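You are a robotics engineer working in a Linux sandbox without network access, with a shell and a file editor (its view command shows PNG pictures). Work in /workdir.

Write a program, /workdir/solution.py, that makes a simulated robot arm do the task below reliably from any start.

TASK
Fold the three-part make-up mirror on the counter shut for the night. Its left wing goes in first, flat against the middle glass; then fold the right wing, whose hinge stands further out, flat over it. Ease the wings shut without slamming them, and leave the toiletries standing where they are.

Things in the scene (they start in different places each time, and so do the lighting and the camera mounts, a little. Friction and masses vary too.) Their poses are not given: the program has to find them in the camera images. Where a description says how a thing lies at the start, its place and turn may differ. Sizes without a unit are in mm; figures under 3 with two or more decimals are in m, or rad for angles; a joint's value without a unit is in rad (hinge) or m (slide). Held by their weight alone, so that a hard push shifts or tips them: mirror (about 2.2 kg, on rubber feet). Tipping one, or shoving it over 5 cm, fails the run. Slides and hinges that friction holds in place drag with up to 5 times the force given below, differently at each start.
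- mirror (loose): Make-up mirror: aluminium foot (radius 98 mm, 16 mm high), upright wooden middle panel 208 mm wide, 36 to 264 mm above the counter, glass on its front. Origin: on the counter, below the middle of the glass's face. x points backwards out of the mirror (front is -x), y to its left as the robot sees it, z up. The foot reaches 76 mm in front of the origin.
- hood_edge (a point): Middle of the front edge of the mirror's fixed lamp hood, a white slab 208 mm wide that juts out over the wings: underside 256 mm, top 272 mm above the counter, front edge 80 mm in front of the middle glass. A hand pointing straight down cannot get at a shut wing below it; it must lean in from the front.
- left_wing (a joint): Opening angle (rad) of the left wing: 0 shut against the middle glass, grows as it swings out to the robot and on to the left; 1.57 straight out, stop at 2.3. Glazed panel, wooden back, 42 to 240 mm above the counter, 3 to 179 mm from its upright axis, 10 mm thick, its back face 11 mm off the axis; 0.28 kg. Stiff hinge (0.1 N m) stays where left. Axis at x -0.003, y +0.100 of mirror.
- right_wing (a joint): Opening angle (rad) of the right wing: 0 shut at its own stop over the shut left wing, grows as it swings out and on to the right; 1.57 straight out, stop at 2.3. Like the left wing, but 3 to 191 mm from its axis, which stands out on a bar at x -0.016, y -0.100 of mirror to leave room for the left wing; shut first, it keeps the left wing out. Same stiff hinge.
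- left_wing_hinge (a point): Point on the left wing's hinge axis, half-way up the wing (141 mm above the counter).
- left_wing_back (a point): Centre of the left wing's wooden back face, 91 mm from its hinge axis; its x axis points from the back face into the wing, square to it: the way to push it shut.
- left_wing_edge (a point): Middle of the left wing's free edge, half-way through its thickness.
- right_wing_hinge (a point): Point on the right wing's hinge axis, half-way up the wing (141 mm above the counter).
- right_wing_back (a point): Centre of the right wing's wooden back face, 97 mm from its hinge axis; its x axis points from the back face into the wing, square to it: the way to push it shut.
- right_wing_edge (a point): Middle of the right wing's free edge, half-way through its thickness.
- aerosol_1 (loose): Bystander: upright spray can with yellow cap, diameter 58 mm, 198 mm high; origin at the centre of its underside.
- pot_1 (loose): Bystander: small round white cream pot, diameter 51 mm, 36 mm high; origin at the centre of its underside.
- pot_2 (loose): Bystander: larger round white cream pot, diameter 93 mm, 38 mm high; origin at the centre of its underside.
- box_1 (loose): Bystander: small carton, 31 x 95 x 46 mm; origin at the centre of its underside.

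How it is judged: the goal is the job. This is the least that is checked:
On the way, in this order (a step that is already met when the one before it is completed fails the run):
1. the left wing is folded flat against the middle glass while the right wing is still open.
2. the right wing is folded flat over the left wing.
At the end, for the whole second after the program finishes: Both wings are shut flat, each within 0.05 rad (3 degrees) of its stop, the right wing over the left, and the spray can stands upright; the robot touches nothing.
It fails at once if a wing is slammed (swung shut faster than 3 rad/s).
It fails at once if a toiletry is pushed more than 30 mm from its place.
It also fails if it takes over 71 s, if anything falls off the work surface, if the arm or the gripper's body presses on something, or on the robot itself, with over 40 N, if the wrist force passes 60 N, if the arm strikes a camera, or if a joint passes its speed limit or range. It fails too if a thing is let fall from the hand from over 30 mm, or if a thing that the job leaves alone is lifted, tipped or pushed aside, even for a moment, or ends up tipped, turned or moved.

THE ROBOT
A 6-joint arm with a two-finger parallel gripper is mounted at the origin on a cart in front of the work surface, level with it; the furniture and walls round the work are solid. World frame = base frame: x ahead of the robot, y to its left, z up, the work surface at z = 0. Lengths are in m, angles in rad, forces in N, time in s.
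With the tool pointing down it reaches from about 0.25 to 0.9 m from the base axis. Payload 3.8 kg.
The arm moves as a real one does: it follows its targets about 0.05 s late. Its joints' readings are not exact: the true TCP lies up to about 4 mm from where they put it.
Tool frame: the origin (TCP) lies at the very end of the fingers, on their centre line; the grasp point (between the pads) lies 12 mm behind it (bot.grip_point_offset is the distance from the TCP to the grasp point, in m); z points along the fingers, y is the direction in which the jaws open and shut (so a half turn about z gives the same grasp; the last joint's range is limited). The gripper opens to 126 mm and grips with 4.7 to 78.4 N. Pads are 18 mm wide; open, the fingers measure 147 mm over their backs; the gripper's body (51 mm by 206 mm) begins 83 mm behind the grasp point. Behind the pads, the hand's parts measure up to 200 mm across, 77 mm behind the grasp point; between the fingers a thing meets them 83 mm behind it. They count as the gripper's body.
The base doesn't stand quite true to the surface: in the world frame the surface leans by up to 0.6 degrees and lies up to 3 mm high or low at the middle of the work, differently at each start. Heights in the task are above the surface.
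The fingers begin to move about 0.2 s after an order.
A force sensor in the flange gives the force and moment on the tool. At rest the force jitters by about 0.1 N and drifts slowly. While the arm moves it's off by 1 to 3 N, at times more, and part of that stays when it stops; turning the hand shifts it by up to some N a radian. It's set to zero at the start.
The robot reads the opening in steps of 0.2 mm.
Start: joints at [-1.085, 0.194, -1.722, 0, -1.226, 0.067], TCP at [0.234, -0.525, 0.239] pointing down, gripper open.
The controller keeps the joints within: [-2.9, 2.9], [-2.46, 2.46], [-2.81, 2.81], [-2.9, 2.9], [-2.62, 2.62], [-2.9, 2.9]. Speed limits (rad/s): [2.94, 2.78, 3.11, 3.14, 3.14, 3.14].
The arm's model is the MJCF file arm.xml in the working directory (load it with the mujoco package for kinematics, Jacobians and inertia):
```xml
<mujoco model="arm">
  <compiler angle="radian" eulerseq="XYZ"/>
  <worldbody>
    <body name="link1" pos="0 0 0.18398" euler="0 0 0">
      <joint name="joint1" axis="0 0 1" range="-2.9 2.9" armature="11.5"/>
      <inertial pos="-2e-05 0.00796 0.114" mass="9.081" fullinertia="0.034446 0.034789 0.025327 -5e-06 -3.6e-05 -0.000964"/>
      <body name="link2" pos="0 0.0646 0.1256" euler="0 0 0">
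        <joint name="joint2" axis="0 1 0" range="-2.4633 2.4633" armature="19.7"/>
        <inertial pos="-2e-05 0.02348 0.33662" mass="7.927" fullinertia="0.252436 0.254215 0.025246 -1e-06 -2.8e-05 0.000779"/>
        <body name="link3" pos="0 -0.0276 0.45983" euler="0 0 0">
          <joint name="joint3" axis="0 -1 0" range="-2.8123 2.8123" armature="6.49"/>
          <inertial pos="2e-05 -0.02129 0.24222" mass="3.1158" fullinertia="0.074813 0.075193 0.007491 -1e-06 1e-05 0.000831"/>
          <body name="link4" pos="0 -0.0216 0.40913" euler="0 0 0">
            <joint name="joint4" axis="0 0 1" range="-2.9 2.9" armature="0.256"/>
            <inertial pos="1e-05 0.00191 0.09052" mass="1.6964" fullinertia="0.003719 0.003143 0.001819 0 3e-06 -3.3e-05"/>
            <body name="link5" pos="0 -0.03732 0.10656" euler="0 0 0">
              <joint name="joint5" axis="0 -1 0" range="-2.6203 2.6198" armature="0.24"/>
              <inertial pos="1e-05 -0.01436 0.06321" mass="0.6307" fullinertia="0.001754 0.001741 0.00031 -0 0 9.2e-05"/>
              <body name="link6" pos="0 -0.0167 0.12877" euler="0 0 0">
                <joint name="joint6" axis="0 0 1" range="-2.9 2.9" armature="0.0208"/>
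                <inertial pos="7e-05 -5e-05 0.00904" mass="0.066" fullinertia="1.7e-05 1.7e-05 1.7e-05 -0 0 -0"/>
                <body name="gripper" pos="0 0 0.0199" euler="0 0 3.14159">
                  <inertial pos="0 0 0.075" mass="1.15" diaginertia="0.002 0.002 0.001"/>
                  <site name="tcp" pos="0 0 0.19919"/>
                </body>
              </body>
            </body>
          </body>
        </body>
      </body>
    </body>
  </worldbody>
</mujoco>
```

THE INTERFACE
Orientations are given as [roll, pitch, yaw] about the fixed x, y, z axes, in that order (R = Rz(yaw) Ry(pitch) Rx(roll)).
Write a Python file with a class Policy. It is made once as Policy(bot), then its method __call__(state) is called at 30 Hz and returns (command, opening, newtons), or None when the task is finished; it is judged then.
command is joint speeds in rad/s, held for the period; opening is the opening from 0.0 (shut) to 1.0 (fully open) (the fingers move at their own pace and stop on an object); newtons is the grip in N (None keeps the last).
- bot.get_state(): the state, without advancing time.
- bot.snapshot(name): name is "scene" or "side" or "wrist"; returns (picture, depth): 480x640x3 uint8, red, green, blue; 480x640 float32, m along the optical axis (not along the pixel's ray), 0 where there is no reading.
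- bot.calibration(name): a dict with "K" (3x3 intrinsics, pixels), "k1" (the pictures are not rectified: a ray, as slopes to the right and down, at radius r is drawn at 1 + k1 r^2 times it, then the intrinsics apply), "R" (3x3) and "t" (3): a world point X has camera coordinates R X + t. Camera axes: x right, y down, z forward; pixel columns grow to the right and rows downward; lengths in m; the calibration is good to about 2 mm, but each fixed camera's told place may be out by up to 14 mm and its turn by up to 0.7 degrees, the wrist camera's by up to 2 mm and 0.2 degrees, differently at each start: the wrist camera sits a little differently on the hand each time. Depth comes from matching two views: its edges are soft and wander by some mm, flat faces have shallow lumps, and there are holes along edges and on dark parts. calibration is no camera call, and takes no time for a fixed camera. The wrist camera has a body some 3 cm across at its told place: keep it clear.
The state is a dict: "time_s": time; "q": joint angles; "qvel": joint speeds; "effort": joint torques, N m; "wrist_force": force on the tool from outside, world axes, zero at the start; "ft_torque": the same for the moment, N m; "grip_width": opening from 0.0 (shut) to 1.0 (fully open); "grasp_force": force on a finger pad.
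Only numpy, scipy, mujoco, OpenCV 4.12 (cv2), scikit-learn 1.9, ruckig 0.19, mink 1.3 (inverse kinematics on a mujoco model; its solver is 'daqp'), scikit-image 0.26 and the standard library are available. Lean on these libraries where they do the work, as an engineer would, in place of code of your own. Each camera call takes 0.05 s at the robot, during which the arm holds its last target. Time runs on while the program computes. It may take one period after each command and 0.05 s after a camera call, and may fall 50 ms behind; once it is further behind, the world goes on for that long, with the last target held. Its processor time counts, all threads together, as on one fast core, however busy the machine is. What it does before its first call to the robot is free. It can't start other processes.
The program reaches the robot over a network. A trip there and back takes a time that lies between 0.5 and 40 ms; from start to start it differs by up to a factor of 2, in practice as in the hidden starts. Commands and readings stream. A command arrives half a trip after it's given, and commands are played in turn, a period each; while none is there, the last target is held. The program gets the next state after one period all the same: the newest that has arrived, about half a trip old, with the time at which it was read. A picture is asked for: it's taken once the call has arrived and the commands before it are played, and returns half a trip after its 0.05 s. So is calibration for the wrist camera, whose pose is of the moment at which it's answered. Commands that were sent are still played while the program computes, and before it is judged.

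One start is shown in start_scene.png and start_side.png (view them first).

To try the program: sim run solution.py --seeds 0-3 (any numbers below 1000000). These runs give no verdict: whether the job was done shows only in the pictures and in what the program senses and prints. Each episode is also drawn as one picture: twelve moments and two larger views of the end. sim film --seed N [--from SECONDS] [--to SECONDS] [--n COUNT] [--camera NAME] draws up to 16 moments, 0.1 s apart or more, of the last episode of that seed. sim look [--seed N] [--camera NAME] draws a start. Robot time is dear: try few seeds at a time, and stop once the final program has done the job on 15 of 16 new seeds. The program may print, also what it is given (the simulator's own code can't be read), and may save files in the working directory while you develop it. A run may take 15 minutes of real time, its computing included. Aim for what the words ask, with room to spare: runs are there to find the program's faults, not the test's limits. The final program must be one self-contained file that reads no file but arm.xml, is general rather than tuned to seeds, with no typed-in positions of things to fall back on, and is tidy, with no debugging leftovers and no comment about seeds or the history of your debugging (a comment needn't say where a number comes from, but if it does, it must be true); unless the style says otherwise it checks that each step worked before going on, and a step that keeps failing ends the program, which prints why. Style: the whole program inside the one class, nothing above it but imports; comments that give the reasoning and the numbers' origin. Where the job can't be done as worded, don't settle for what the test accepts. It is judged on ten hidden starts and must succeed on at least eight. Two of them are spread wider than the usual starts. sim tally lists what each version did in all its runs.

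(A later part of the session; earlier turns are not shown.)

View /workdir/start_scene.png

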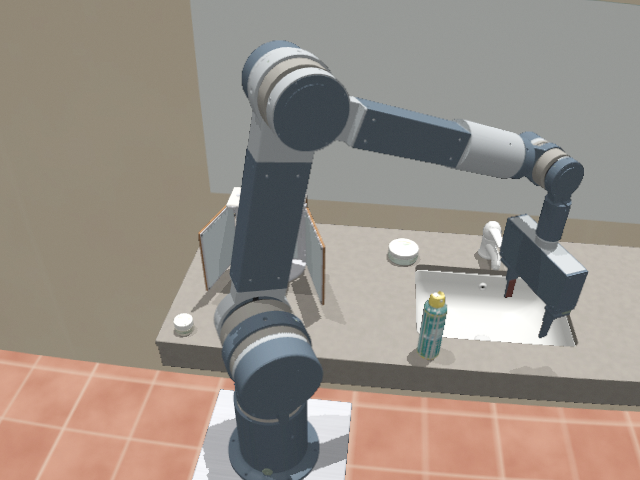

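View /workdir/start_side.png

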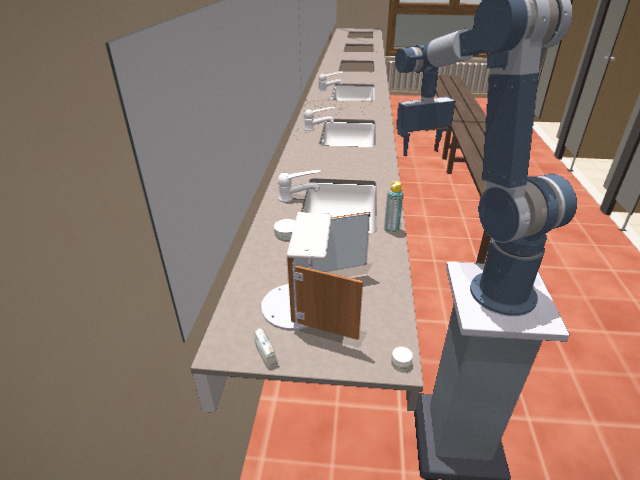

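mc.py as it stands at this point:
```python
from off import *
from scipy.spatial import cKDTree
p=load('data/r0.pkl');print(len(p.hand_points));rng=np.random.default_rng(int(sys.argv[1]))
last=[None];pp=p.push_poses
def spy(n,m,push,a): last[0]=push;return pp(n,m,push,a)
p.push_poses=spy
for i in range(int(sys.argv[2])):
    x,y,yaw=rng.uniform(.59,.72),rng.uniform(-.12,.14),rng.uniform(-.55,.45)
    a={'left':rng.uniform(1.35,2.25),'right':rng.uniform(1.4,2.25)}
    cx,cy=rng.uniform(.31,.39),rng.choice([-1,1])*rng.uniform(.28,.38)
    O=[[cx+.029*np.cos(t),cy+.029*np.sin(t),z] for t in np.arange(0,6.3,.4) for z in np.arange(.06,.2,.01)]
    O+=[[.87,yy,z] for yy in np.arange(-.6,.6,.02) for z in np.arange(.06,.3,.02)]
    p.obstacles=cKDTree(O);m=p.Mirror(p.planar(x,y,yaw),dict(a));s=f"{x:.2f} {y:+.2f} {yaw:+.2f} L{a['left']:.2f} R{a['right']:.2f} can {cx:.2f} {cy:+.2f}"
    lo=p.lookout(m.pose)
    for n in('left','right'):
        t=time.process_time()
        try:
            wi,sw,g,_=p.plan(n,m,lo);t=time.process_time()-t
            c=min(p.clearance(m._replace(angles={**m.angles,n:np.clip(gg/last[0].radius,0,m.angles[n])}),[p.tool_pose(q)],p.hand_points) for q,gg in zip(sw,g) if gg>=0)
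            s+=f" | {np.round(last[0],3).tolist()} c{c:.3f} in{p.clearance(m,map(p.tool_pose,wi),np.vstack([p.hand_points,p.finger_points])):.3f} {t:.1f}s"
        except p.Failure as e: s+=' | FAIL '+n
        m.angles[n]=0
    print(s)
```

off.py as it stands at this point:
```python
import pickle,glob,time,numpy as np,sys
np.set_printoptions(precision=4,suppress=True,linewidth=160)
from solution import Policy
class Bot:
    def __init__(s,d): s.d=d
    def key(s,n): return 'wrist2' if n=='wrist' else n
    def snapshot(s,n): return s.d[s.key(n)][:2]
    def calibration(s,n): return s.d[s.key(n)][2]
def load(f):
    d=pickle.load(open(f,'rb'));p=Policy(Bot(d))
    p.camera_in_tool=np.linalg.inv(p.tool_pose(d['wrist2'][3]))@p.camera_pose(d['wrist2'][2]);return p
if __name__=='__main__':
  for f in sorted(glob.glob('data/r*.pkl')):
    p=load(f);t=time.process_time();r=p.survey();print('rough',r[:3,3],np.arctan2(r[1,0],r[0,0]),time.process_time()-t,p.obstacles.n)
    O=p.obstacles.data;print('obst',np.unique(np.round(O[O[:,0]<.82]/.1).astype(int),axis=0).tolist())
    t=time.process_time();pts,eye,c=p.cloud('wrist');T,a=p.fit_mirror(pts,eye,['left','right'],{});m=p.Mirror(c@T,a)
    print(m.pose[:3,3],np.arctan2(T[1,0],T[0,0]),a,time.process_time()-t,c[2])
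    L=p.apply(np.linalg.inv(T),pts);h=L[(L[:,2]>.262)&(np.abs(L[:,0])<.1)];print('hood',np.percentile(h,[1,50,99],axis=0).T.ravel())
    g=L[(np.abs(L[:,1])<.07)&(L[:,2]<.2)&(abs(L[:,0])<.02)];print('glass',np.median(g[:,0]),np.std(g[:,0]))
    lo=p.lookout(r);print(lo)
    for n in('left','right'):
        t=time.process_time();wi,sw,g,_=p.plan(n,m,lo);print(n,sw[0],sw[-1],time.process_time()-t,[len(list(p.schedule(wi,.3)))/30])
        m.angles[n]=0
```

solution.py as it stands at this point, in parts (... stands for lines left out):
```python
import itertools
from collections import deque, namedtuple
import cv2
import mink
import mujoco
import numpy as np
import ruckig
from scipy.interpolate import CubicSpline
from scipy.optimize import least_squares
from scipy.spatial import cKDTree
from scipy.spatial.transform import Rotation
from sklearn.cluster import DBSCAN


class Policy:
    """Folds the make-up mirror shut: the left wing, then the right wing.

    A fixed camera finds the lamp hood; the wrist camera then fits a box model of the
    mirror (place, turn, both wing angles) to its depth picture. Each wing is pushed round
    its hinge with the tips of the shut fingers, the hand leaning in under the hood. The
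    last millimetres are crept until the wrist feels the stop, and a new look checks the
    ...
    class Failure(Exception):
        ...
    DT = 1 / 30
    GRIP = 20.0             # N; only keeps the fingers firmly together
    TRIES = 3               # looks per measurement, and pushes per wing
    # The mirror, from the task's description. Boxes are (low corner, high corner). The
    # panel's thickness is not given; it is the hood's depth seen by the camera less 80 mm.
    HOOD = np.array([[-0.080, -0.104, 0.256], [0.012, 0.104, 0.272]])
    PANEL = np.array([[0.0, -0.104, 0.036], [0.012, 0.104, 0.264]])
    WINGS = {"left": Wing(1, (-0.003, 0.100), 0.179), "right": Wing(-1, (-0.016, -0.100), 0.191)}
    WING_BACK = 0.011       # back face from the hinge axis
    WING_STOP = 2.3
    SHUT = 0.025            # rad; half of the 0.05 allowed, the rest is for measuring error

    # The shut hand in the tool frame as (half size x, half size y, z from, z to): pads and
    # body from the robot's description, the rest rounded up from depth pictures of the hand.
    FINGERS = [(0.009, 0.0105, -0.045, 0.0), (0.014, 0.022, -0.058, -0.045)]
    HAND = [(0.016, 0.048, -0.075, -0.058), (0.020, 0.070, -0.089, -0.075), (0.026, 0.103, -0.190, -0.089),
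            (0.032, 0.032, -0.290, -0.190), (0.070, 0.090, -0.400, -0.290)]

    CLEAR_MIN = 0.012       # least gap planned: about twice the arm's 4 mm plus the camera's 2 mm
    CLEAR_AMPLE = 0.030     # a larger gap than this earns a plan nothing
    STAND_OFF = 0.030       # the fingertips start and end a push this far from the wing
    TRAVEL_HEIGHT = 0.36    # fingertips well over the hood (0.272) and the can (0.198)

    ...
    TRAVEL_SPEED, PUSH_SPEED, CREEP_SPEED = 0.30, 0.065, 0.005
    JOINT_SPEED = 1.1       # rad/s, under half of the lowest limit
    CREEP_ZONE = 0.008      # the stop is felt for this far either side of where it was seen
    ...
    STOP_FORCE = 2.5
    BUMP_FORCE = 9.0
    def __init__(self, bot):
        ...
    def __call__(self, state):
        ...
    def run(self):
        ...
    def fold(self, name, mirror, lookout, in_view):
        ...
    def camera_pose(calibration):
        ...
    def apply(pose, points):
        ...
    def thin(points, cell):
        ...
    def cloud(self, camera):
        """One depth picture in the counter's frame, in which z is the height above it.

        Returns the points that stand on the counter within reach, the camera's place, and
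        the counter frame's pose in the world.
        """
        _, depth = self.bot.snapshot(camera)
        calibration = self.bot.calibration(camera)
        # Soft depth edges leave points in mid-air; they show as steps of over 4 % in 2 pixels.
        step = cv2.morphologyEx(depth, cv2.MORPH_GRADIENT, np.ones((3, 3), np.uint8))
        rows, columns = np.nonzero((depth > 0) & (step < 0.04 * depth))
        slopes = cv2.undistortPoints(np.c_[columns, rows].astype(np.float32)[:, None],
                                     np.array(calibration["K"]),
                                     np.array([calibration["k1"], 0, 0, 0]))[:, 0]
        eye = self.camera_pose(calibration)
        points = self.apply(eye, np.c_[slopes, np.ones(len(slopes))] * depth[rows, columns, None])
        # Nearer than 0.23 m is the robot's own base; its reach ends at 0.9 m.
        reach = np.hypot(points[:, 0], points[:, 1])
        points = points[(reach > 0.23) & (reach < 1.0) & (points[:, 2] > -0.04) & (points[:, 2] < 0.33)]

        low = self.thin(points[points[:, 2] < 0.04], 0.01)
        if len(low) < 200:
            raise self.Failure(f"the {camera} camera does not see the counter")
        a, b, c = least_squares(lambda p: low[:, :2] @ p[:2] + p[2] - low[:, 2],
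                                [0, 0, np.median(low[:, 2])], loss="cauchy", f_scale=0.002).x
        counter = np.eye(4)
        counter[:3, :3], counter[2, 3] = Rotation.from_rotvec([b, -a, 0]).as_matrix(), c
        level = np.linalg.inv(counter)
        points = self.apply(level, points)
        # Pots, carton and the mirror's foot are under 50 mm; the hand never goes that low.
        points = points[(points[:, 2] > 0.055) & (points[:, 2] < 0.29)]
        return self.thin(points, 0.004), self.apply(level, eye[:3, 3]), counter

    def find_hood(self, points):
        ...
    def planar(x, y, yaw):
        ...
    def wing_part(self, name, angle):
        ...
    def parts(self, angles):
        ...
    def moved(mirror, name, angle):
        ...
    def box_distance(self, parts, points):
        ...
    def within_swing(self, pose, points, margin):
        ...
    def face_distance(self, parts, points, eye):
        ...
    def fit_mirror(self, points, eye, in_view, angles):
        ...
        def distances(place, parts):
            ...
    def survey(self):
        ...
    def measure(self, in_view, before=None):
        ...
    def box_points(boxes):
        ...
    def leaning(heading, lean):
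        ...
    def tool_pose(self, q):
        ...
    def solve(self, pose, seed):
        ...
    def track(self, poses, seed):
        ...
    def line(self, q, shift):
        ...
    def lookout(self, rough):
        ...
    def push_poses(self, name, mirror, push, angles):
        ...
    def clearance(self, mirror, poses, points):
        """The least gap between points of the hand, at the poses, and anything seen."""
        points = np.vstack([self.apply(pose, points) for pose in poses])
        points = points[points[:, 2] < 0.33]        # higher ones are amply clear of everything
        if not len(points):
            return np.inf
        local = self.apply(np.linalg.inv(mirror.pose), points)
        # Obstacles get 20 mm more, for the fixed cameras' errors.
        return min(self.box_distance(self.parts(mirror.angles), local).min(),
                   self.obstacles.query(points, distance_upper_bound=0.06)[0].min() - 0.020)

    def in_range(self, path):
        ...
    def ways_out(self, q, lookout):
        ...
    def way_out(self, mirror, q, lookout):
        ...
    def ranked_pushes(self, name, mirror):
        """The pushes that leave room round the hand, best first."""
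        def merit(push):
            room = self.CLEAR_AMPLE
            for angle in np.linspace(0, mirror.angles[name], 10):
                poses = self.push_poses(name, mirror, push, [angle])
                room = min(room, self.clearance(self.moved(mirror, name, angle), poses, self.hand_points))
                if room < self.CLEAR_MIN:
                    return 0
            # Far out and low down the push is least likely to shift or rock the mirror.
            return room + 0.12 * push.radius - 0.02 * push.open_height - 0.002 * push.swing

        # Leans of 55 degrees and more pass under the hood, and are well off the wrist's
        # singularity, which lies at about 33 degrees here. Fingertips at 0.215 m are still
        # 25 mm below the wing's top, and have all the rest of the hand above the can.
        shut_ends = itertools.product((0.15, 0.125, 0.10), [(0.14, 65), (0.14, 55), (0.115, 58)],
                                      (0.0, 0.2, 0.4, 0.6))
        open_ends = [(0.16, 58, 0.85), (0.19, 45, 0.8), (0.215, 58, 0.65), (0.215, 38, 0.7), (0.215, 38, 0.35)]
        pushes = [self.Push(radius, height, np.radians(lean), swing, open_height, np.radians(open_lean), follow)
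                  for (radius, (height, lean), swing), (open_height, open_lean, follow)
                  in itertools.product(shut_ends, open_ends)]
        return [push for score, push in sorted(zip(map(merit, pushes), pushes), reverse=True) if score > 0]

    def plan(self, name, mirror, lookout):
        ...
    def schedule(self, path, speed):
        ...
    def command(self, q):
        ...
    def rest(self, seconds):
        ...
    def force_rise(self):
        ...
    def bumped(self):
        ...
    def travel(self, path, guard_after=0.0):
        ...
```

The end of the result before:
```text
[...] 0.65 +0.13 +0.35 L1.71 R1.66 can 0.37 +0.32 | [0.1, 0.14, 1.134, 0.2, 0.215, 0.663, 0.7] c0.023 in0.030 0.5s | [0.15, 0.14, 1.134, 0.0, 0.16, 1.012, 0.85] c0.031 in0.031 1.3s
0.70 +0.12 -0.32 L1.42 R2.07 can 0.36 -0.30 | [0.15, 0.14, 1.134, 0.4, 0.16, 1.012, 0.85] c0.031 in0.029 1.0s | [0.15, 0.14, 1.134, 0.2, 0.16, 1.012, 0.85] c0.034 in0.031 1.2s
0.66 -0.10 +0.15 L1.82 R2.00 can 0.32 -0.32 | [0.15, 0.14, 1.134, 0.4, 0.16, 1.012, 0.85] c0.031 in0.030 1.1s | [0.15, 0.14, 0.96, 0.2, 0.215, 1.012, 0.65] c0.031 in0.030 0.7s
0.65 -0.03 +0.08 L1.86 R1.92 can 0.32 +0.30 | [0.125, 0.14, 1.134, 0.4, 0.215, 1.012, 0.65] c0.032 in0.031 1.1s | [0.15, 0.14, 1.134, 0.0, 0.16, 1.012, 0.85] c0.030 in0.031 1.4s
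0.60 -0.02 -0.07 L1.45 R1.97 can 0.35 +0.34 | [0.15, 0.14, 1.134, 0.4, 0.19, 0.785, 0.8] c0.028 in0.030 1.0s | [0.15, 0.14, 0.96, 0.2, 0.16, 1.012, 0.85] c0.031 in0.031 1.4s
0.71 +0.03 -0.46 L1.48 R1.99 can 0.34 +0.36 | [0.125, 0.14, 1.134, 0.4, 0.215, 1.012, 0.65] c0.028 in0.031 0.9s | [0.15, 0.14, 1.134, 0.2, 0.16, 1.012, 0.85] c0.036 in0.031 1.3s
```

```bash
cd /workdir; python - <<'E'
s=open('solution.py').read()
s=s.replace('''            for angle in np.linspace(0, mirror.angles[name], 10):
                poses = self.push_poses(name, mirror, push, [angle])
                room = min(room, self.clearance(self.moved(mirror, name, angle), poses, self.hand_points))
''','''            for angle in np.linspace(0, start + self.STAND_OFF / push.radius, 11):
                pushed = self.moved(mirror, name, min(angle, start))
                poses = self.push_poses(name, mirror, push, [angle])
                room = min(room, self.clearance(pushed, poses, self.hand_points))
''').replace('''best first."""
''','''best first."""
        start = mirror.angles[name]

''')
s=s.replace('''        points = points[points[:, 2] < 0.33]        # higher ones are amply clear of everything
        if not len(points):
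            return np.inf
        local = self.apply(np.linalg.inv(mirror.pose), points)
        # Obstacles get 20 mm more, for the fixed cameras' errors.
        return min(self.box_distance(self.parts(mirror.angles), local).min(),
                   self.obstacles.query(points, distance_upper_bound=0.06)[0].min() - 0.020)
''','''        low = self.apply(np.linalg.inv(mirror.pose), points[points[:, 2] < 0.33])
        to_mirror = self.box_distance(self.parts(mirror.angles), low).min(initial=np.inf)
        # What reaches the top of the heights searched, such as the wall, goes on upwards.
        # Obstacles get 20 mm more, for the fixed cameras' errors.
        points[:, 2] = np.minimum(points[:, 2], self.SEARCH_TOP)
        return min(to_mirror, self.obstacles.query(points, distance_upper_bound=0.055)[0].min() - 0.020)
''')
s=s.replace("(points[:, 2] < 0.29)]","(points[:, 2] < self.SEARCH_TOP)]")
s=s.replace('''    SHUT = 0.025 ''','''    SEARCH_TOP = 0.29       # things are looked for up to just over the hood
    SHUT = 0.025 ''')
s=s.replace("its reach ends at 0.9 m.","beyond 1.15 m no part of the arm comes.").replace("(reach < 1.0)","(reach < 1.15)")
s=s.replace("(0.070, 0.090, -0.400, -0.290)]","(0.115, 0.055, -0.400, -0.290), (0.055, 0.115, -0.400, -0.290)]")
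s=s.replace('''pictures of the hand.
''','''pictures of the hand.
    # The last two boxes hold the wrist's housing, which may stick out to any side.
''')
open('solution.py','w').write(s)
E
cat > mkdev.py <<'E'
s=open('solution.py').read().replace('class Policy:','class Base:')
s+='''

import pickle,glob
class Policy(Base):
    def __init__(s,bot):
        super().__init__(bot); s.log=[]; s.snaps=[]; s.tag=len(glob.glob('data/d*.pkl')); s.lastpush=None
    def cloud(s,c):
        r=super().cloud(c); s.snaps.append((c,)+r); return r
    def push_poses(s,n,m,p,a):
        s.lastpush=p; return super().push_poses(n,m,p,a)
    def plan(s,n,m,l):
        r=super().plan(n,m,l); print('t%.1f'%s.state['time_s'],n,np.round(s.lastpush,3),'clear %.3f'%min(s.clearance(s.moved(m,n,np.clip(g/r[3],0,m.angles[n])),[s.tool_pose(q)],s.hand_points) for q,g in zip(r[1],r[2]) if g>=0)); return r
    def measure(s,*a):
        m=yield from super().measure(*a)
        print('t%.1f'%s.state['time_s'],np.round(m.pose[:3,3],4),'yaw %.3f'%np.arctan2(m.pose[1,0],m.pose[0,0]),{k:round(float(v),3) for k,v in m.angles.items()}); s.snaps.append(('m',s.state['time_s'],m.pose,m.angles)); return m
    def __call__(s,st):
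        r=super().__call__(st); s.log.append((st['time_s'],np.array(st['q']),s.target.copy(),np.array(st['wrist_force']),s.force_rise()))
        if r is None:
            O=s.obstacles.data;O=O[(O[:,0]<.5)&(O[:,2]>.1)];print('can',np.round(np.median(O,axis=0),3),'max rise %.1f'%max(np.linalg.norm(l[4]) for l in s.log),'log',s.tag)
            pickle.dump((s.log,s.snaps,s.obstacles.data),open('data/d%d.pkl'%s.tag,'wb'))
        return r
'''
open('dev.py','w').write(s)
E
export OMP_NUM_THREADS=1; for i in 1 2 3 4; do python mc.py $i 14 > mc$i.txt & done; wait; cat mc?.txt | grep -E "FAIL|c-|c0.0[01]| [3-9]\..s"; python mkdev.py; sim run dev.py --seeds 2
```

```text
0.66 +0.13 -0.41 L2.20 R1.67 can 0.34 -0.32 | FAIL left | [0.1, 0.14, 1.134, 0.6, 0.16, 1.012, 0.85] c0.020 in0.026 6.4s
0.62 +0.10 -0.49 L2.09 R1.54 can 0.34 -0.31 | FAIL left | FAIL right
0.67 +0.13 +0.13 L1.70 R1.56 can 0.34 +0.37 | [0.1, 0.14, 0.96, 0.4, 0.215, 0.663, 0.35] c0.017 in0.029 0.4s | [0.15, 0.14, 1.134, 0.0, 0.16, 1.012, 0.85] c0.032 in0.031 2.3s
0.63 +0.02 -0.33 L1.44 R1.43 can 0.37 +0.37 | FAIL left | FAIL right
0.70 -0.02 +0.42 L1.88 R2.05 can 0.34 -0.30 | [0.15, 0.14, 1.134, 0.4, 0.16, 1.012, 0.85] c0.032 in0.030 1.2s | [0.15, 0.14, 0.96, 0.2, 0.215, 0.663, 0.35] c0.018 in0.024 0.6s
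0.61 -0.07 +0.05 L1.45 R1.42 can 0.38 -0.33 | [0.1, 0.14, 1.134, 0.6, 0.16, 1.012, 0.85] c0.019 in0.026 0.5s | [0.125, 0.14, 0.96, 0.2, 0.215, 1.012, 0.65] c0.029 in0.029 1.2s
0.66 +0.13 -0.32 L1.97 R1.87 can 0.31 +0.37 | [0.1, 0.14, 0.96, 0.4, 0.215, 0.663, 0.35] c0.010 in0.028 0.5s | [0.1, 0.14, 1.134, 0.2, 0.16, 1.012, 0.85] c0.032 in0.031 2.3s
0.69 +0.11 -0.45 L2.11 R1.73 can 0.35 -0.35 | FAIL left | [0.1, 0.14, 1.134, 0.4, 0.16, 1.012, 0.85] c0.032 in0.028 2.8s
0.63 +0.11 -0.27 L1.86 R1.74 can 0.36 -0.30 | [0.1, 0.115, 1.012, 0.4, 0.215, 0.663, 0.7] c0.019 in0.024 1.3s | [0.1, 0.14, 1.134, 0.6, 0.19, 0.785, 0.8] c0.020 in0.026 5.8s
0.68 -0.02 +0.04 L1.95 R1.97 can 0.35 -0.30 | [0.15, 0.14, 1.134, 0.4, 0.16, 1.012, 0.85] c0.028 in0.030 1.4s | [0.15, 0.14, 1.134, 0.2, 0.215, 0.663, 0.7] c0.019 in0.030 1.1s
0.66 +0.09 -0.27 L1.69 R1.70 can 0.39 -0.32 | [0.1, 0.14, 1.134, 0.4, 0.215, 1.012, 0.65] c0.032 in0.018 0.7s | [0.1, 0.14, 1.134, 0.4, 0.19, 0.785, 0.8] c0.031 in0.030 3.0s
seed 2: ran (19.52 s, 1.38 s of it while the program computed)
  peaks (forces smoothed over 0.04 s; joint_speed as a share of its limit): {'wrist_N': 17.21, 'joint_speed': 0.35}
  printed:
    t4.8 [ 0.6545 -0.0531 -0.0021] yaw -0.249 {'left': 1.616, 'right': 1.867}
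    t4.8 left [0.125 0.115 1.012 0.4   0.19  0.785 0.8  ] clear 0.026
    Giving up: the hand met something on its way
    can [0.341 0.314 0.148] max rise 13.0 log 0
seed 2 drawn, picture: /workdir/pics/film_5_2.png
1 run
```

View /workdir/pics/film_5_2.png

```bash
cd /workdir; cat > lg.py <<'E'
import pickle,sys,numpy as np
from solution import Policy
np.set_printoptions(precision=1,suppress=True,linewidth=170,floatmode='fixed')
p=Policy(None);L,S,O=pickle.load(open(f'data/d{sys.argv[1]}.pkl','rb'));t0,t1,k=map(float,sys.argv[2:5])
for t,q,tg,f,r in L[::int(k)]:
    if t0<=t<=t1:
        M=[s for s in S if s[0]=='m' and s[1]<=t] or [s for s in S if s[0]=='m'][:1];M=M[-1][2];I=np.linalg.inv(M)
        print('%.2f'%t,(I@p.tool_pose(q))[:3,3]*1000,(I@p.tool_pose(tg))[:3,3]*1000,'F',I[:3,:3]@f,'rise',I[:3,:3]@r)
E
python lg.py 0 5 30 3
```

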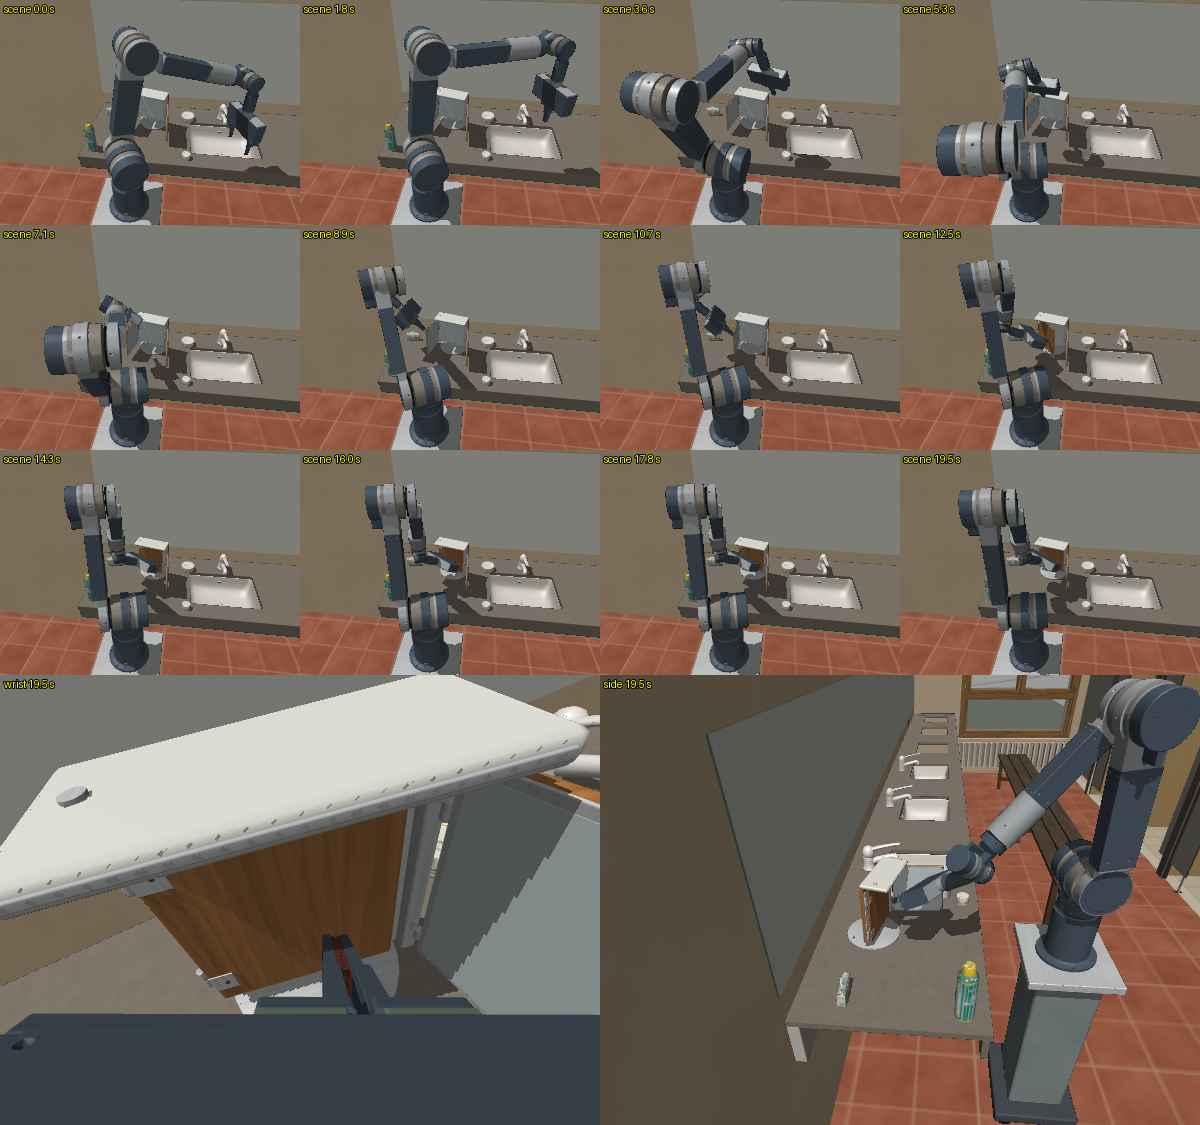

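```text
5.90 [-212.5  -17.4  363.9] [-212.4  -17.7  363.5] F [-1.7  2.3  1.3] rise [ 0.1 -0.3  0.2]
6.00 [-212.5  -17.4  363.9] [-211.8  -16.2  363.8] F [-1.5  2.4  1.2] rise [ 0.0 -0.2  0.1]
6.10 [-211.1  -17.3  364.9] [-209.8  -11.1  364.9] F [-2.0  2.4  0.7] rise [-0.4 -0.1 -0.1]
6.20 [-208.9  -12.5  366.0] [-205.7   -0.6  366.9] F [-1.6  2.1  0.6] rise [-0.1 -0.5 -0.3]
6.30 [-204.8   -1.8  367.9] [-199.4   15.8  369.6] F [-1.2  1.4  0.8] rise [ 0.2 -1.3 -0.2]
6.40 [-198.6   14.3  371.0] [-191.0   37.4  372.7] F [-2.6  0.9  0.9] rise [-0.9 -0.5 -0.3]
6.50 [-190.3   35.4  375.5] [-181.7   61.2  375.2] F [-2.0  0.9  1.8] rise [-0.3 -0.7  0.7]
6.60 [-180.9   58.8  379.0] [-172.6   84.6  376.5] F [-2.3 -0.1  1.4] rise [-0.2 -1.4  0.2]
6.70 [-171.5   81.1  380.2] [-164.1  106.0  376.5] F [-1.9  2.2  0.9] rise [-0.6 -0.6 -0.3]
6.80 [-162.0   99.8  379.7] [-156.5  125.2  375.2] F [-1.0  1.6  1.5] rise [ 0.8 -0.4  0.3]
6.90 [-153.8  118.1  378.1] [-149.6  142.4  372.7] F [-2.5  0.3  2.1] rise [-0.3 -1.1  1.2]
7.00 [-146.7  135.2  375.5] [-143.4  157.6  369.1] F [-1.6  0.4  1.8] rise [-0.0 -1.0  0.7]
7.10 [-140.3  150.4  371.7] [-137.9  170.9  364.4] F [-2.4  0.5  2.2] rise [-0.7 -0.8  0.7]
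7.20 [-134.7  163.7  366.8] [-133.0  182.2  358.7] F [-2.3 -0.0  1.8] rise [-0.3 -0.9  0.5]
7.30 [-130.0  175.0  360.4] [-128.8  191.7  352.0] F [-1.8  0.1  2.6] rise [-0.0 -1.0  1.4]
7.40 [-127.6  183.4  349.3] [-125.1  199.5  344.6] F [-2.9 -0.0  1.3] rise [-1.1 -0.7 -0.1]
7.50 [-124.7  190.5  340.1] [-122.0  205.6  336.4] F [-2.3 -0.0  1.4] rise [-0.4 -0.8 -0.4]
7.60 [-121.3  196.7  332.7] [-119.5  210.0  327.4] F [-2.2 -0.1  2.4] rise [-0.1 -0.5  0.5]
7.70 [-118.6  201.3  324.5] [-117.4  212.8  317.9] F [-2.5  0.3  1.6] rise [ 0.0 -0.0 -0.1]
7.80 [-116.6  204.2  315.2] [-115.7  214.1  307.8] F [-3.0 -0.1  2.3] rise [-0.9 -0.2 -0.0]
7.90 [-115.0  205.6  305.5] [-114.5  213.9  297.2] F [-3.5 -1.0  1.9] rise [-1.1 -0.8  0.0]
8.00 [-113.9  205.6  295.4] [-113.7  212.3  286.2] F [-2.6  0.2  2.5] rise [-0.1 -0.2  0.4]
8.10 [-113.2  204.3  284.8] [-113.2  209.4  274.9] F [-1.9  0.1  3.2] rise [-0.2  0.4  1.1]
8.20 [-112.9  201.8  273.9] [-113.1  205.2  263.3] F [-2.5  0.1  2.2] rise [ 0.2 -0.1  0.1]
8.30 [-113.5  198.9  262.6] [-113.2  199.7  251.6] F [-2.9  0.8  2.0] rise [ 0.1  0.2 -0.2]
8.40 [-115.3  196.7  251.0] [-113.6  193.1  239.7] F [-2.2  1.1  1.7] rise [-0.0  1.0 -0.2]
8.50 [-116.3  191.4  239.4] [-114.3  185.4  227.8] F [-1.9  0.1  1.4] rise [ 1.0  0.2 -0.4]
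8.60 [-117.0  184.3  227.8] [-115.1  177.0  216.5] F [-1.4  0.9  0.9] rise [ 1.1  0.7 -0.9]
8.70 [-117.1  176.4  216.6] [-115.9  169.0  206.7] F [-1.1  0.8  1.4] rise [ 1.4  1.1 -0.5]
8.80 [-116.6  168.1  206.5] [-116.6  162.3  199.2] F [-0.6  0.3  2.1] rise [ 1.7  0.2 -0.4]
8.90 [-116.3  160.1  198.3] [-117.1  157.5  194.0] F [-0.3  0.3  1.3] rise [ 2.0 -0.2 -0.4]
9.00 [-116.4  153.9  192.4] [-117.4  154.7  191.2] F [-1.1 -0.6  1.2] rise [ 1.1 -1.1 -0.9]
9.10 [-116.8  150.4  189.1] [-117.5  153.7  190.1] F [-0.4 -0.7  0.9] rise [ 1.3 -1.4 -0.8]
9.20 [-117.4  150.3  188.7] [-117.6  153.6  190.0] F [-0.6 -0.6  0.6] rise [ 0.8 -1.3 -0.8]
9.30 [-117.8  151.3  189.2] [-117.6  153.5  190.0] F [-0.9 -0.4  1.0] rise [ 0.3 -0.9 -0.3]
9.40 [-117.9  151.4  189.1] [-117.8  152.9  190.0] F [-0.9 -0.4  1.2] rise [ 0.0 -0.5 -0.2]
9.50 [-117.9  151.4  189.1] [-118.5  151.4  190.0] F [-0.8 -0.5  0.9] rise [ 0.0 -0.4 -0.0]
9.60 [-118.0  151.3  189.8] [-119.7  148.7  190.0] F [-0.3 -0.9  1.1] rise [ 0.2 -0.3  0.4]
9.70 [-119.1  149.7  189.6] [-121.2  144.8  190.0] F [-0.1 -0.3  1.3] rise [0.4 0.5 0.3]
9.80 [-121.0  145.3  190.0] [-123.0  139.7  190.0] F [-0.5 -0.4  0.9] rise [ 0.3  0.2 -0.1]
9.90 [-123.3  140.3  190.4] [-124.8  133.7  190.0] F [-0.7 -0.3  0.9] rise [-0.0  0.4 -0.1]
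10.00 [-125.4  134.4  190.6] [-126.4  127.4  190.0] F [-1.2  0.1  1.7] rise [-0.3  0.3  0.8]
10.10 [-127.2  128.1  190.7] [-127.6  121.0  190.0] F [-0.4 -0.2  0.7] rise [0.0 0.2 0.3]
10.20 [-128.3  122.2  190.7] [-128.5  114.6  189.7] F [-0.2  2.5  1.8] rise [0.8 3.1 0.9]
10.30 [-129.0  115.9  190.8] [-129.1  108.2  188.9] F [0.9 3.0 1.9] rise [1.6 3.2 0.8]
10.40 [-129.4  109.4  190.4] [-129.3  101.8  187.6] F [-0.2  3.2  4.1] rise [0.7 3.3 2.9]
10.50 [-129.7  103.0  189.3] [-129.2   95.5  186.0] F [-0.6  3.4  4.5] rise [-0.1  3.5  3.0]
10.60 [-129.8   96.6  187.7] [-128.8   89.4  184.0] F [-0.9  3.4  4.4] rise [-0.2  3.2  2.7]
10.70 [-129.4   90.4  185.7] [-128.1   83.3  181.7] F [-0.9  4.5  4.4] rise [-0.3  2.6  2.5]
10.80 [-128.5   84.2  183.3] [-127.2   77.4  179.1] F [-1.9  3.2  5.0] rise [-1.3  0.8  3.0]
10.90 [-127.3   78.1  180.4] [-126.0   71.7  176.3] F [-1.6  3.4  5.3] rise [-1.3  0.5  2.6]
11.00 [-125.9   72.2  177.3] [-124.6   66.1  173.3] F [-1.8  3.5  4.5] rise [-1.4  0.7  0.6]
11.10 [-124.4   66.6  174.1] [-122.9   60.7  170.1] F [-2.6  3.7  4.6] rise [-1.9  0.1  0.7]
11.20 [-122.6   61.1  170.9] [-121.0   55.4  166.8] F [-2.2  3.9  5.0] rise [-1.7  0.4  0.4]
11.30 [-120.7   56.0  167.6] [-118.9   50.3  163.4] F [-2.6  3.7  4.8] rise [-1.3  0.4  0.2]
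11.40 [-118.7   51.1  164.1] [-116.7   45.3  159.8] F [-2.4  3.5  4.9] rise [-0.8 -0.1  0.1]
11.50 [-116.5   46.5  160.6] [-114.2   40.5  156.2] F [-2.8  3.5  4.3] rise [-0.6  0.1 -0.1]
11.60 [-114.3   42.2  157.0] [-111.6   35.8  152.6] F [-3.0  3.7  4.4] rise [-0.9  0.1 -0.2]
11.70 [-111.9   38.3  153.3] [-108.7   31.2  149.0] F [-3.1  3.7  4.6] rise [-0.8  0.2 -0.2]
11.80 [-109.4   34.8  149.7] [-105.7   26.7  145.4] F [-3.7  3.5  5.1] rise [-1.1  0.1  0.5]
11.90 [-106.6   31.2  146.1] [-102.4   22.4  141.9] F [-3.6  3.5  5.1] rise [-0.8 -0.2  0.4]
12.00 [-103.3   27.0  142.5] [-99.0  18.1 138.4] F [-3.3  3.5  5.1] rise [-0.7  0.1  0.6]
12.10 [-99.8  22.8 139.0] [-95.3  14.0 135.0] F [-3.7  3.9  4.3] rise [-0.7  0.2 -0.2]
12.20 [-96.1  18.7 135.6] [-91.4   9.9 131.7] F [-3.4  3.3  4.8] rise [-0.5  0.3 -0.2]
12.30 [-92.2  14.7 132.4] [-87.2   6.0 128.6] F [-3.7  3.6  4.9] rise [-0.4 -0.2  0.3]
12.40 [-88.1  10.8 129.3] [-82.8   2.2 125.8] F [-4.2  3.8  5.0] rise [-1.1  0.2  0.2]
12.50 [-83.7   7.1 126.3] [-78.1  -1.4 123.1] F [-3.7  2.7  4.4] rise [-0.7 -0.9 -0.2]
12.60 [-79.1   3.4 123.6] [-73.2  -4.9 120.7] F [-4.7  2.8  4.3] rise [-1.0 -0.6 -0.6]
12.70 [-74.2  -0.0 121.2] [-68.0  -8.3 118.7] F [-4.3  2.7  5.5] rise [-1.0 -0.8  0.4]
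12.80 [-69.1  -3.3 119.1] [-62.5 -11.4 117.1] F [-4.7  3.7  4.9] rise [-1.1  0.0  0.2]
12.90 [-63.7  -6.4 117.3] [-56.9 -14.2 115.9] F [-5.2  3.2  4.5] rise [-1.6  0.0  0.1]
13.00 [-58.2  -9.3 116.1] [-52.0 -16.4 115.3] F [-4.6  3.0  4.4] rise [-0.5 -0.4 -0.2]
13.10 [-53.4 -11.9 115.3] [-47.9 -18.1 115.0] F [-4.3  3.7  4.5] rise [-0.1  0.2 -0.5]
13.20 [-49.1 -13.7 115.1] [-44.5 -19.3 115.0] F [-4.8  3.2  4.4] rise [-0.3  0.1 -0.1]
13.30 [-45.1 -15.5 115.3] [-41.7 -20.3 115.0] F [-4.7  5.2  3.7] rise [-0.2  1.7 -0.9]
13.40 [-41.6 -17.3 115.4] [-39.3 -21.0 115.0] F [-4.0  5.4  1.9] rise [ 0.6  2.3 -2.8]
13.50 [-39.1 -19.2 115.4] [-37.4 -21.6 115.0] F [-4.0  5.6  1.4] rise [ 0.5  2.3 -3.1]
13.60 [-37.1 -20.6 115.4] [-35.8 -22.1 115.0] F [-4.4  5.1  1.2] rise [ 0.1  2.0 -3.4]
13.70 [-35.4 -21.4 115.5] [-34.5 -22.4 115.0] F [-4.0  5.2  0.7] rise [ 0.6  1.7 -3.5]
13.80 [-34.0 -22.0 115.5] [-33.5 -22.7 115.0] F [-4.0  5.5  0.4] rise [ 0.4  1.6 -3.8]
13.90 [-33.0 -22.3 115.6] [-32.6 -22.9 115.0] F [-3.9  5.7  0.4] rise [ 0.6  0.4 -2.9]
14.00 [-32.1 -22.6 115.7] [-31.9 -23.1 115.0] F [-4.2  5.2 -0.0] rise [ 0.1 -0.0 -1.5]
14.10 [-31.5 -22.8 115.7] [-31.3 -23.2 115.0] F [-4.0  5.4  0.1] rise [ 0.0 -0.1 -1.1]
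14.20 [-30.9 -23.1 115.7] [-30.8 -23.4 115.0] F [-4.2  5.2 -0.0] rise [-0.0 -0.3 -1.0]
14.30 [-30.4 -23.2 115.8] [-30.3 -23.5 115.0] F [-4.1  5.4  0.1] rise [-0.2  0.0 -0.7]
14.40 [-30.0 -23.3 115.8] [-29.8 -23.6 115.0] F [-4.2  5.4 -0.1] rise [-0.1  0.0 -0.5]
14.50 [-29.7 -23.5 115.8] [-29.4 -23.7 115.0] F [-4.3  5.2  0.0] rise [-0.3 -0.1 -0.2]
14.60 [-29.3 -23.6 115.8] [-28.9 -23.8 115.0] F [-4.3  5.6  0.3] rise [-0.2  0.1  0.1]
14.70 [-29.0 -23.8 115.8] [-28.5 -23.9 115.0] F [-4.2  5.5  0.4] rise [-0.0  0.2  0.4]
14.80 [-28.7 -24.0 115.8] [-28.0 -24.0 115.0] F [-4.4  5.5  0.2] rise [-0.2  0.1  0.2]
14.90 [-28.4 -24.2 115.8] [-27.5 -24.1 115.0] F [-4.4  5.4  0.7] rise [-0.1 -0.0  0.5]
15.00 [-28.0 -24.4 115.9] [-27.0 -24.2 115.0] F [-4.4  5.7  0.7] rise [-0.2  0.0  0.6]
15.10 [-27.5 -24.6 115.9] [-26.5 -24.3 115.0] F [-5.1  5.4  0.3] rise [-0.6 -0.0  0.5]
15.20 [-26.7 -24.4 116.4] [-26.0 -24.4 115.0] F [-4.9  3.7 -2.0] rise [-0.7 -1.5 -2.0]
15.30 [-25.8 -24.6 116.9] [-25.5 -24.5 115.0] F [-5.0  2.7 -2.2] rise [-0.7 -2.8 -2.5]
15.40 [-25.1 -24.6 116.8] [-25.0 -24.6 115.0] F [-5.0  2.3 -0.7] rise [-0.7 -3.0 -1.4]
15.50 [-24.3 -24.7 116.6] [-24.5 -24.7 115.0] F [-5.3  2.1  0.7] rise [-0.7 -3.4  0.2]
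15.60 [-23.7 -24.7 116.4] [-24.0 -24.7 115.0] F [-5.4  1.4  1.4] rise [-0.8 -3.7  1.0]
15.70 [-23.2 -24.8 116.3] [-23.5 -24.8 115.0] F [-5.1  1.2  2.2] rise [-0.1 -3.4  1.8]
15.80 [-22.7 -24.8 116.3] [-23.0 -24.9 115.0] F [-5.3  1.1  2.6] rise [-0.3 -2.2  2.2]
15.90 [-22.2 -24.8 116.2] [-22.5 -25.0 115.0] F [-5.3  1.2  2.8] rise [-0.4 -1.5  2.5]
16.00 [-21.8 -24.9 116.1] [-22.0 -25.1 115.0] F [-5.5  0.6  3.1] rise [-0.3 -1.6  2.5]
16.10 [-21.3 -24.9 116.1] [-21.5 -25.2 115.0] F [-5.5  0.7  3.6] rise [-0.3 -1.3  2.8]
16.20 [-20.8 -24.9 116.1] [-21.1 -25.2 115.0] F [-5.4  0.5  3.8] rise [-0.2 -1.1  2.2]
16.30 [-20.3 -25.0 116.0] [-20.6 -25.3 115.0] F [-5.1  0.4  4.1] rise [ 0.2 -0.9  1.6]
16.40 [-19.8 -25.1 116.0] [-20.1 -25.4 115.0] F [-5.0  0.4  3.9] rise [ 0.2 -0.8  1.4]
16.50 [-19.4 -25.1 115.9] [-19.6 -25.5 115.0] F [-4.9  0.3  4.1] rise [ 0.3 -0.8  1.1]
16.60 [-18.9 -25.2 116.0] [-19.1 -25.5 115.0] F [-5.2  0.3  4.3] rise [ 0.1 -0.5  1.0]
16.70 [-18.3 -25.2 116.0] [-18.6 -25.6 115.0] F [-5.2  0.5  4.5] rise [-0.0 -0.1  0.7]
16.80 [-17.9 -25.3 115.9] [-18.1 -25.7 115.0] F [-5.2  0.2  4.5] rise [ 0.0 -0.2  0.6]
16.90 [-17.4 -25.3 115.9] [-17.6 -25.7 115.0] F [-5.2  0.2  4.6] rise [ 0.0 -0.3  0.5]
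17.00 [-17.0 -25.4 115.8] [-17.1 -25.8 115.0] F [-5.0  0.2  4.2] rise [ 0.2 -0.1  0.1]
17.10 [-16.5 -25.4 115.8] [-16.6 -25.8 115.0] F [-5.1  0.7  4.2] rise [ 0.0  0.4 -0.1]
17.20 [-15.9 -25.5 115.9] [-16.1 -25.9 115.0] F [-5.1  0.6  4.2] rise [-0.2  0.2  0.0]
17.30 [-15.4 -25.6 115.9] [-15.7 -25.9 115.0] F [-5.3  0.7  4.2] rise [-0.1  0.4 -0.0]
17.40 [-15.1 -25.7 115.8] [-15.4 -26.0 115.0] F [-8.0  1.3  5.8] rise [-2.4  1.0  1.4]
17.50 [-14.9 -25.8 115.8] [-15.4 -26.0 115.0] F [-9.7  1.8  7.2] rise [-4.5  1.2  2.7]
17.66 [-14.9 -25.8 115.8] [-15.6 -25.9 115.2] F [-10.1   1.8   7.3] rise [-4.9  1.3  3.1]
17.76 [-14.8 -25.6 115.8] [-17.5 -25.1 116.5] F [-11.5  -0.8   8.3] rise [-5.7 -0.0  3.6]
17.86 [-14.6 -25.1 115.8] [-22.6 -22.9 120.2] F [-11.5  -7.8   7.3] rise [-8.7 -7.2  4.7]
17.96 [-17.8 -20.0 116.5] [-31.1 -19.3 127.4] F [-1.2  2.0  0.2] rise [ 4.5  1.5 -4.2]
18.06 [-26.0 -15.9 122.9] [-42.5 -14.5 138.7] F [-1.1  1.8  1.0] rise [ 6.9  1.4 -5.1]
18.16 [-38.0 -11.0 133.7] [-56.0  -8.9 155.0] F [-0.7  1.6  0.5] rise [ 7.1  1.5 -5.6]
```

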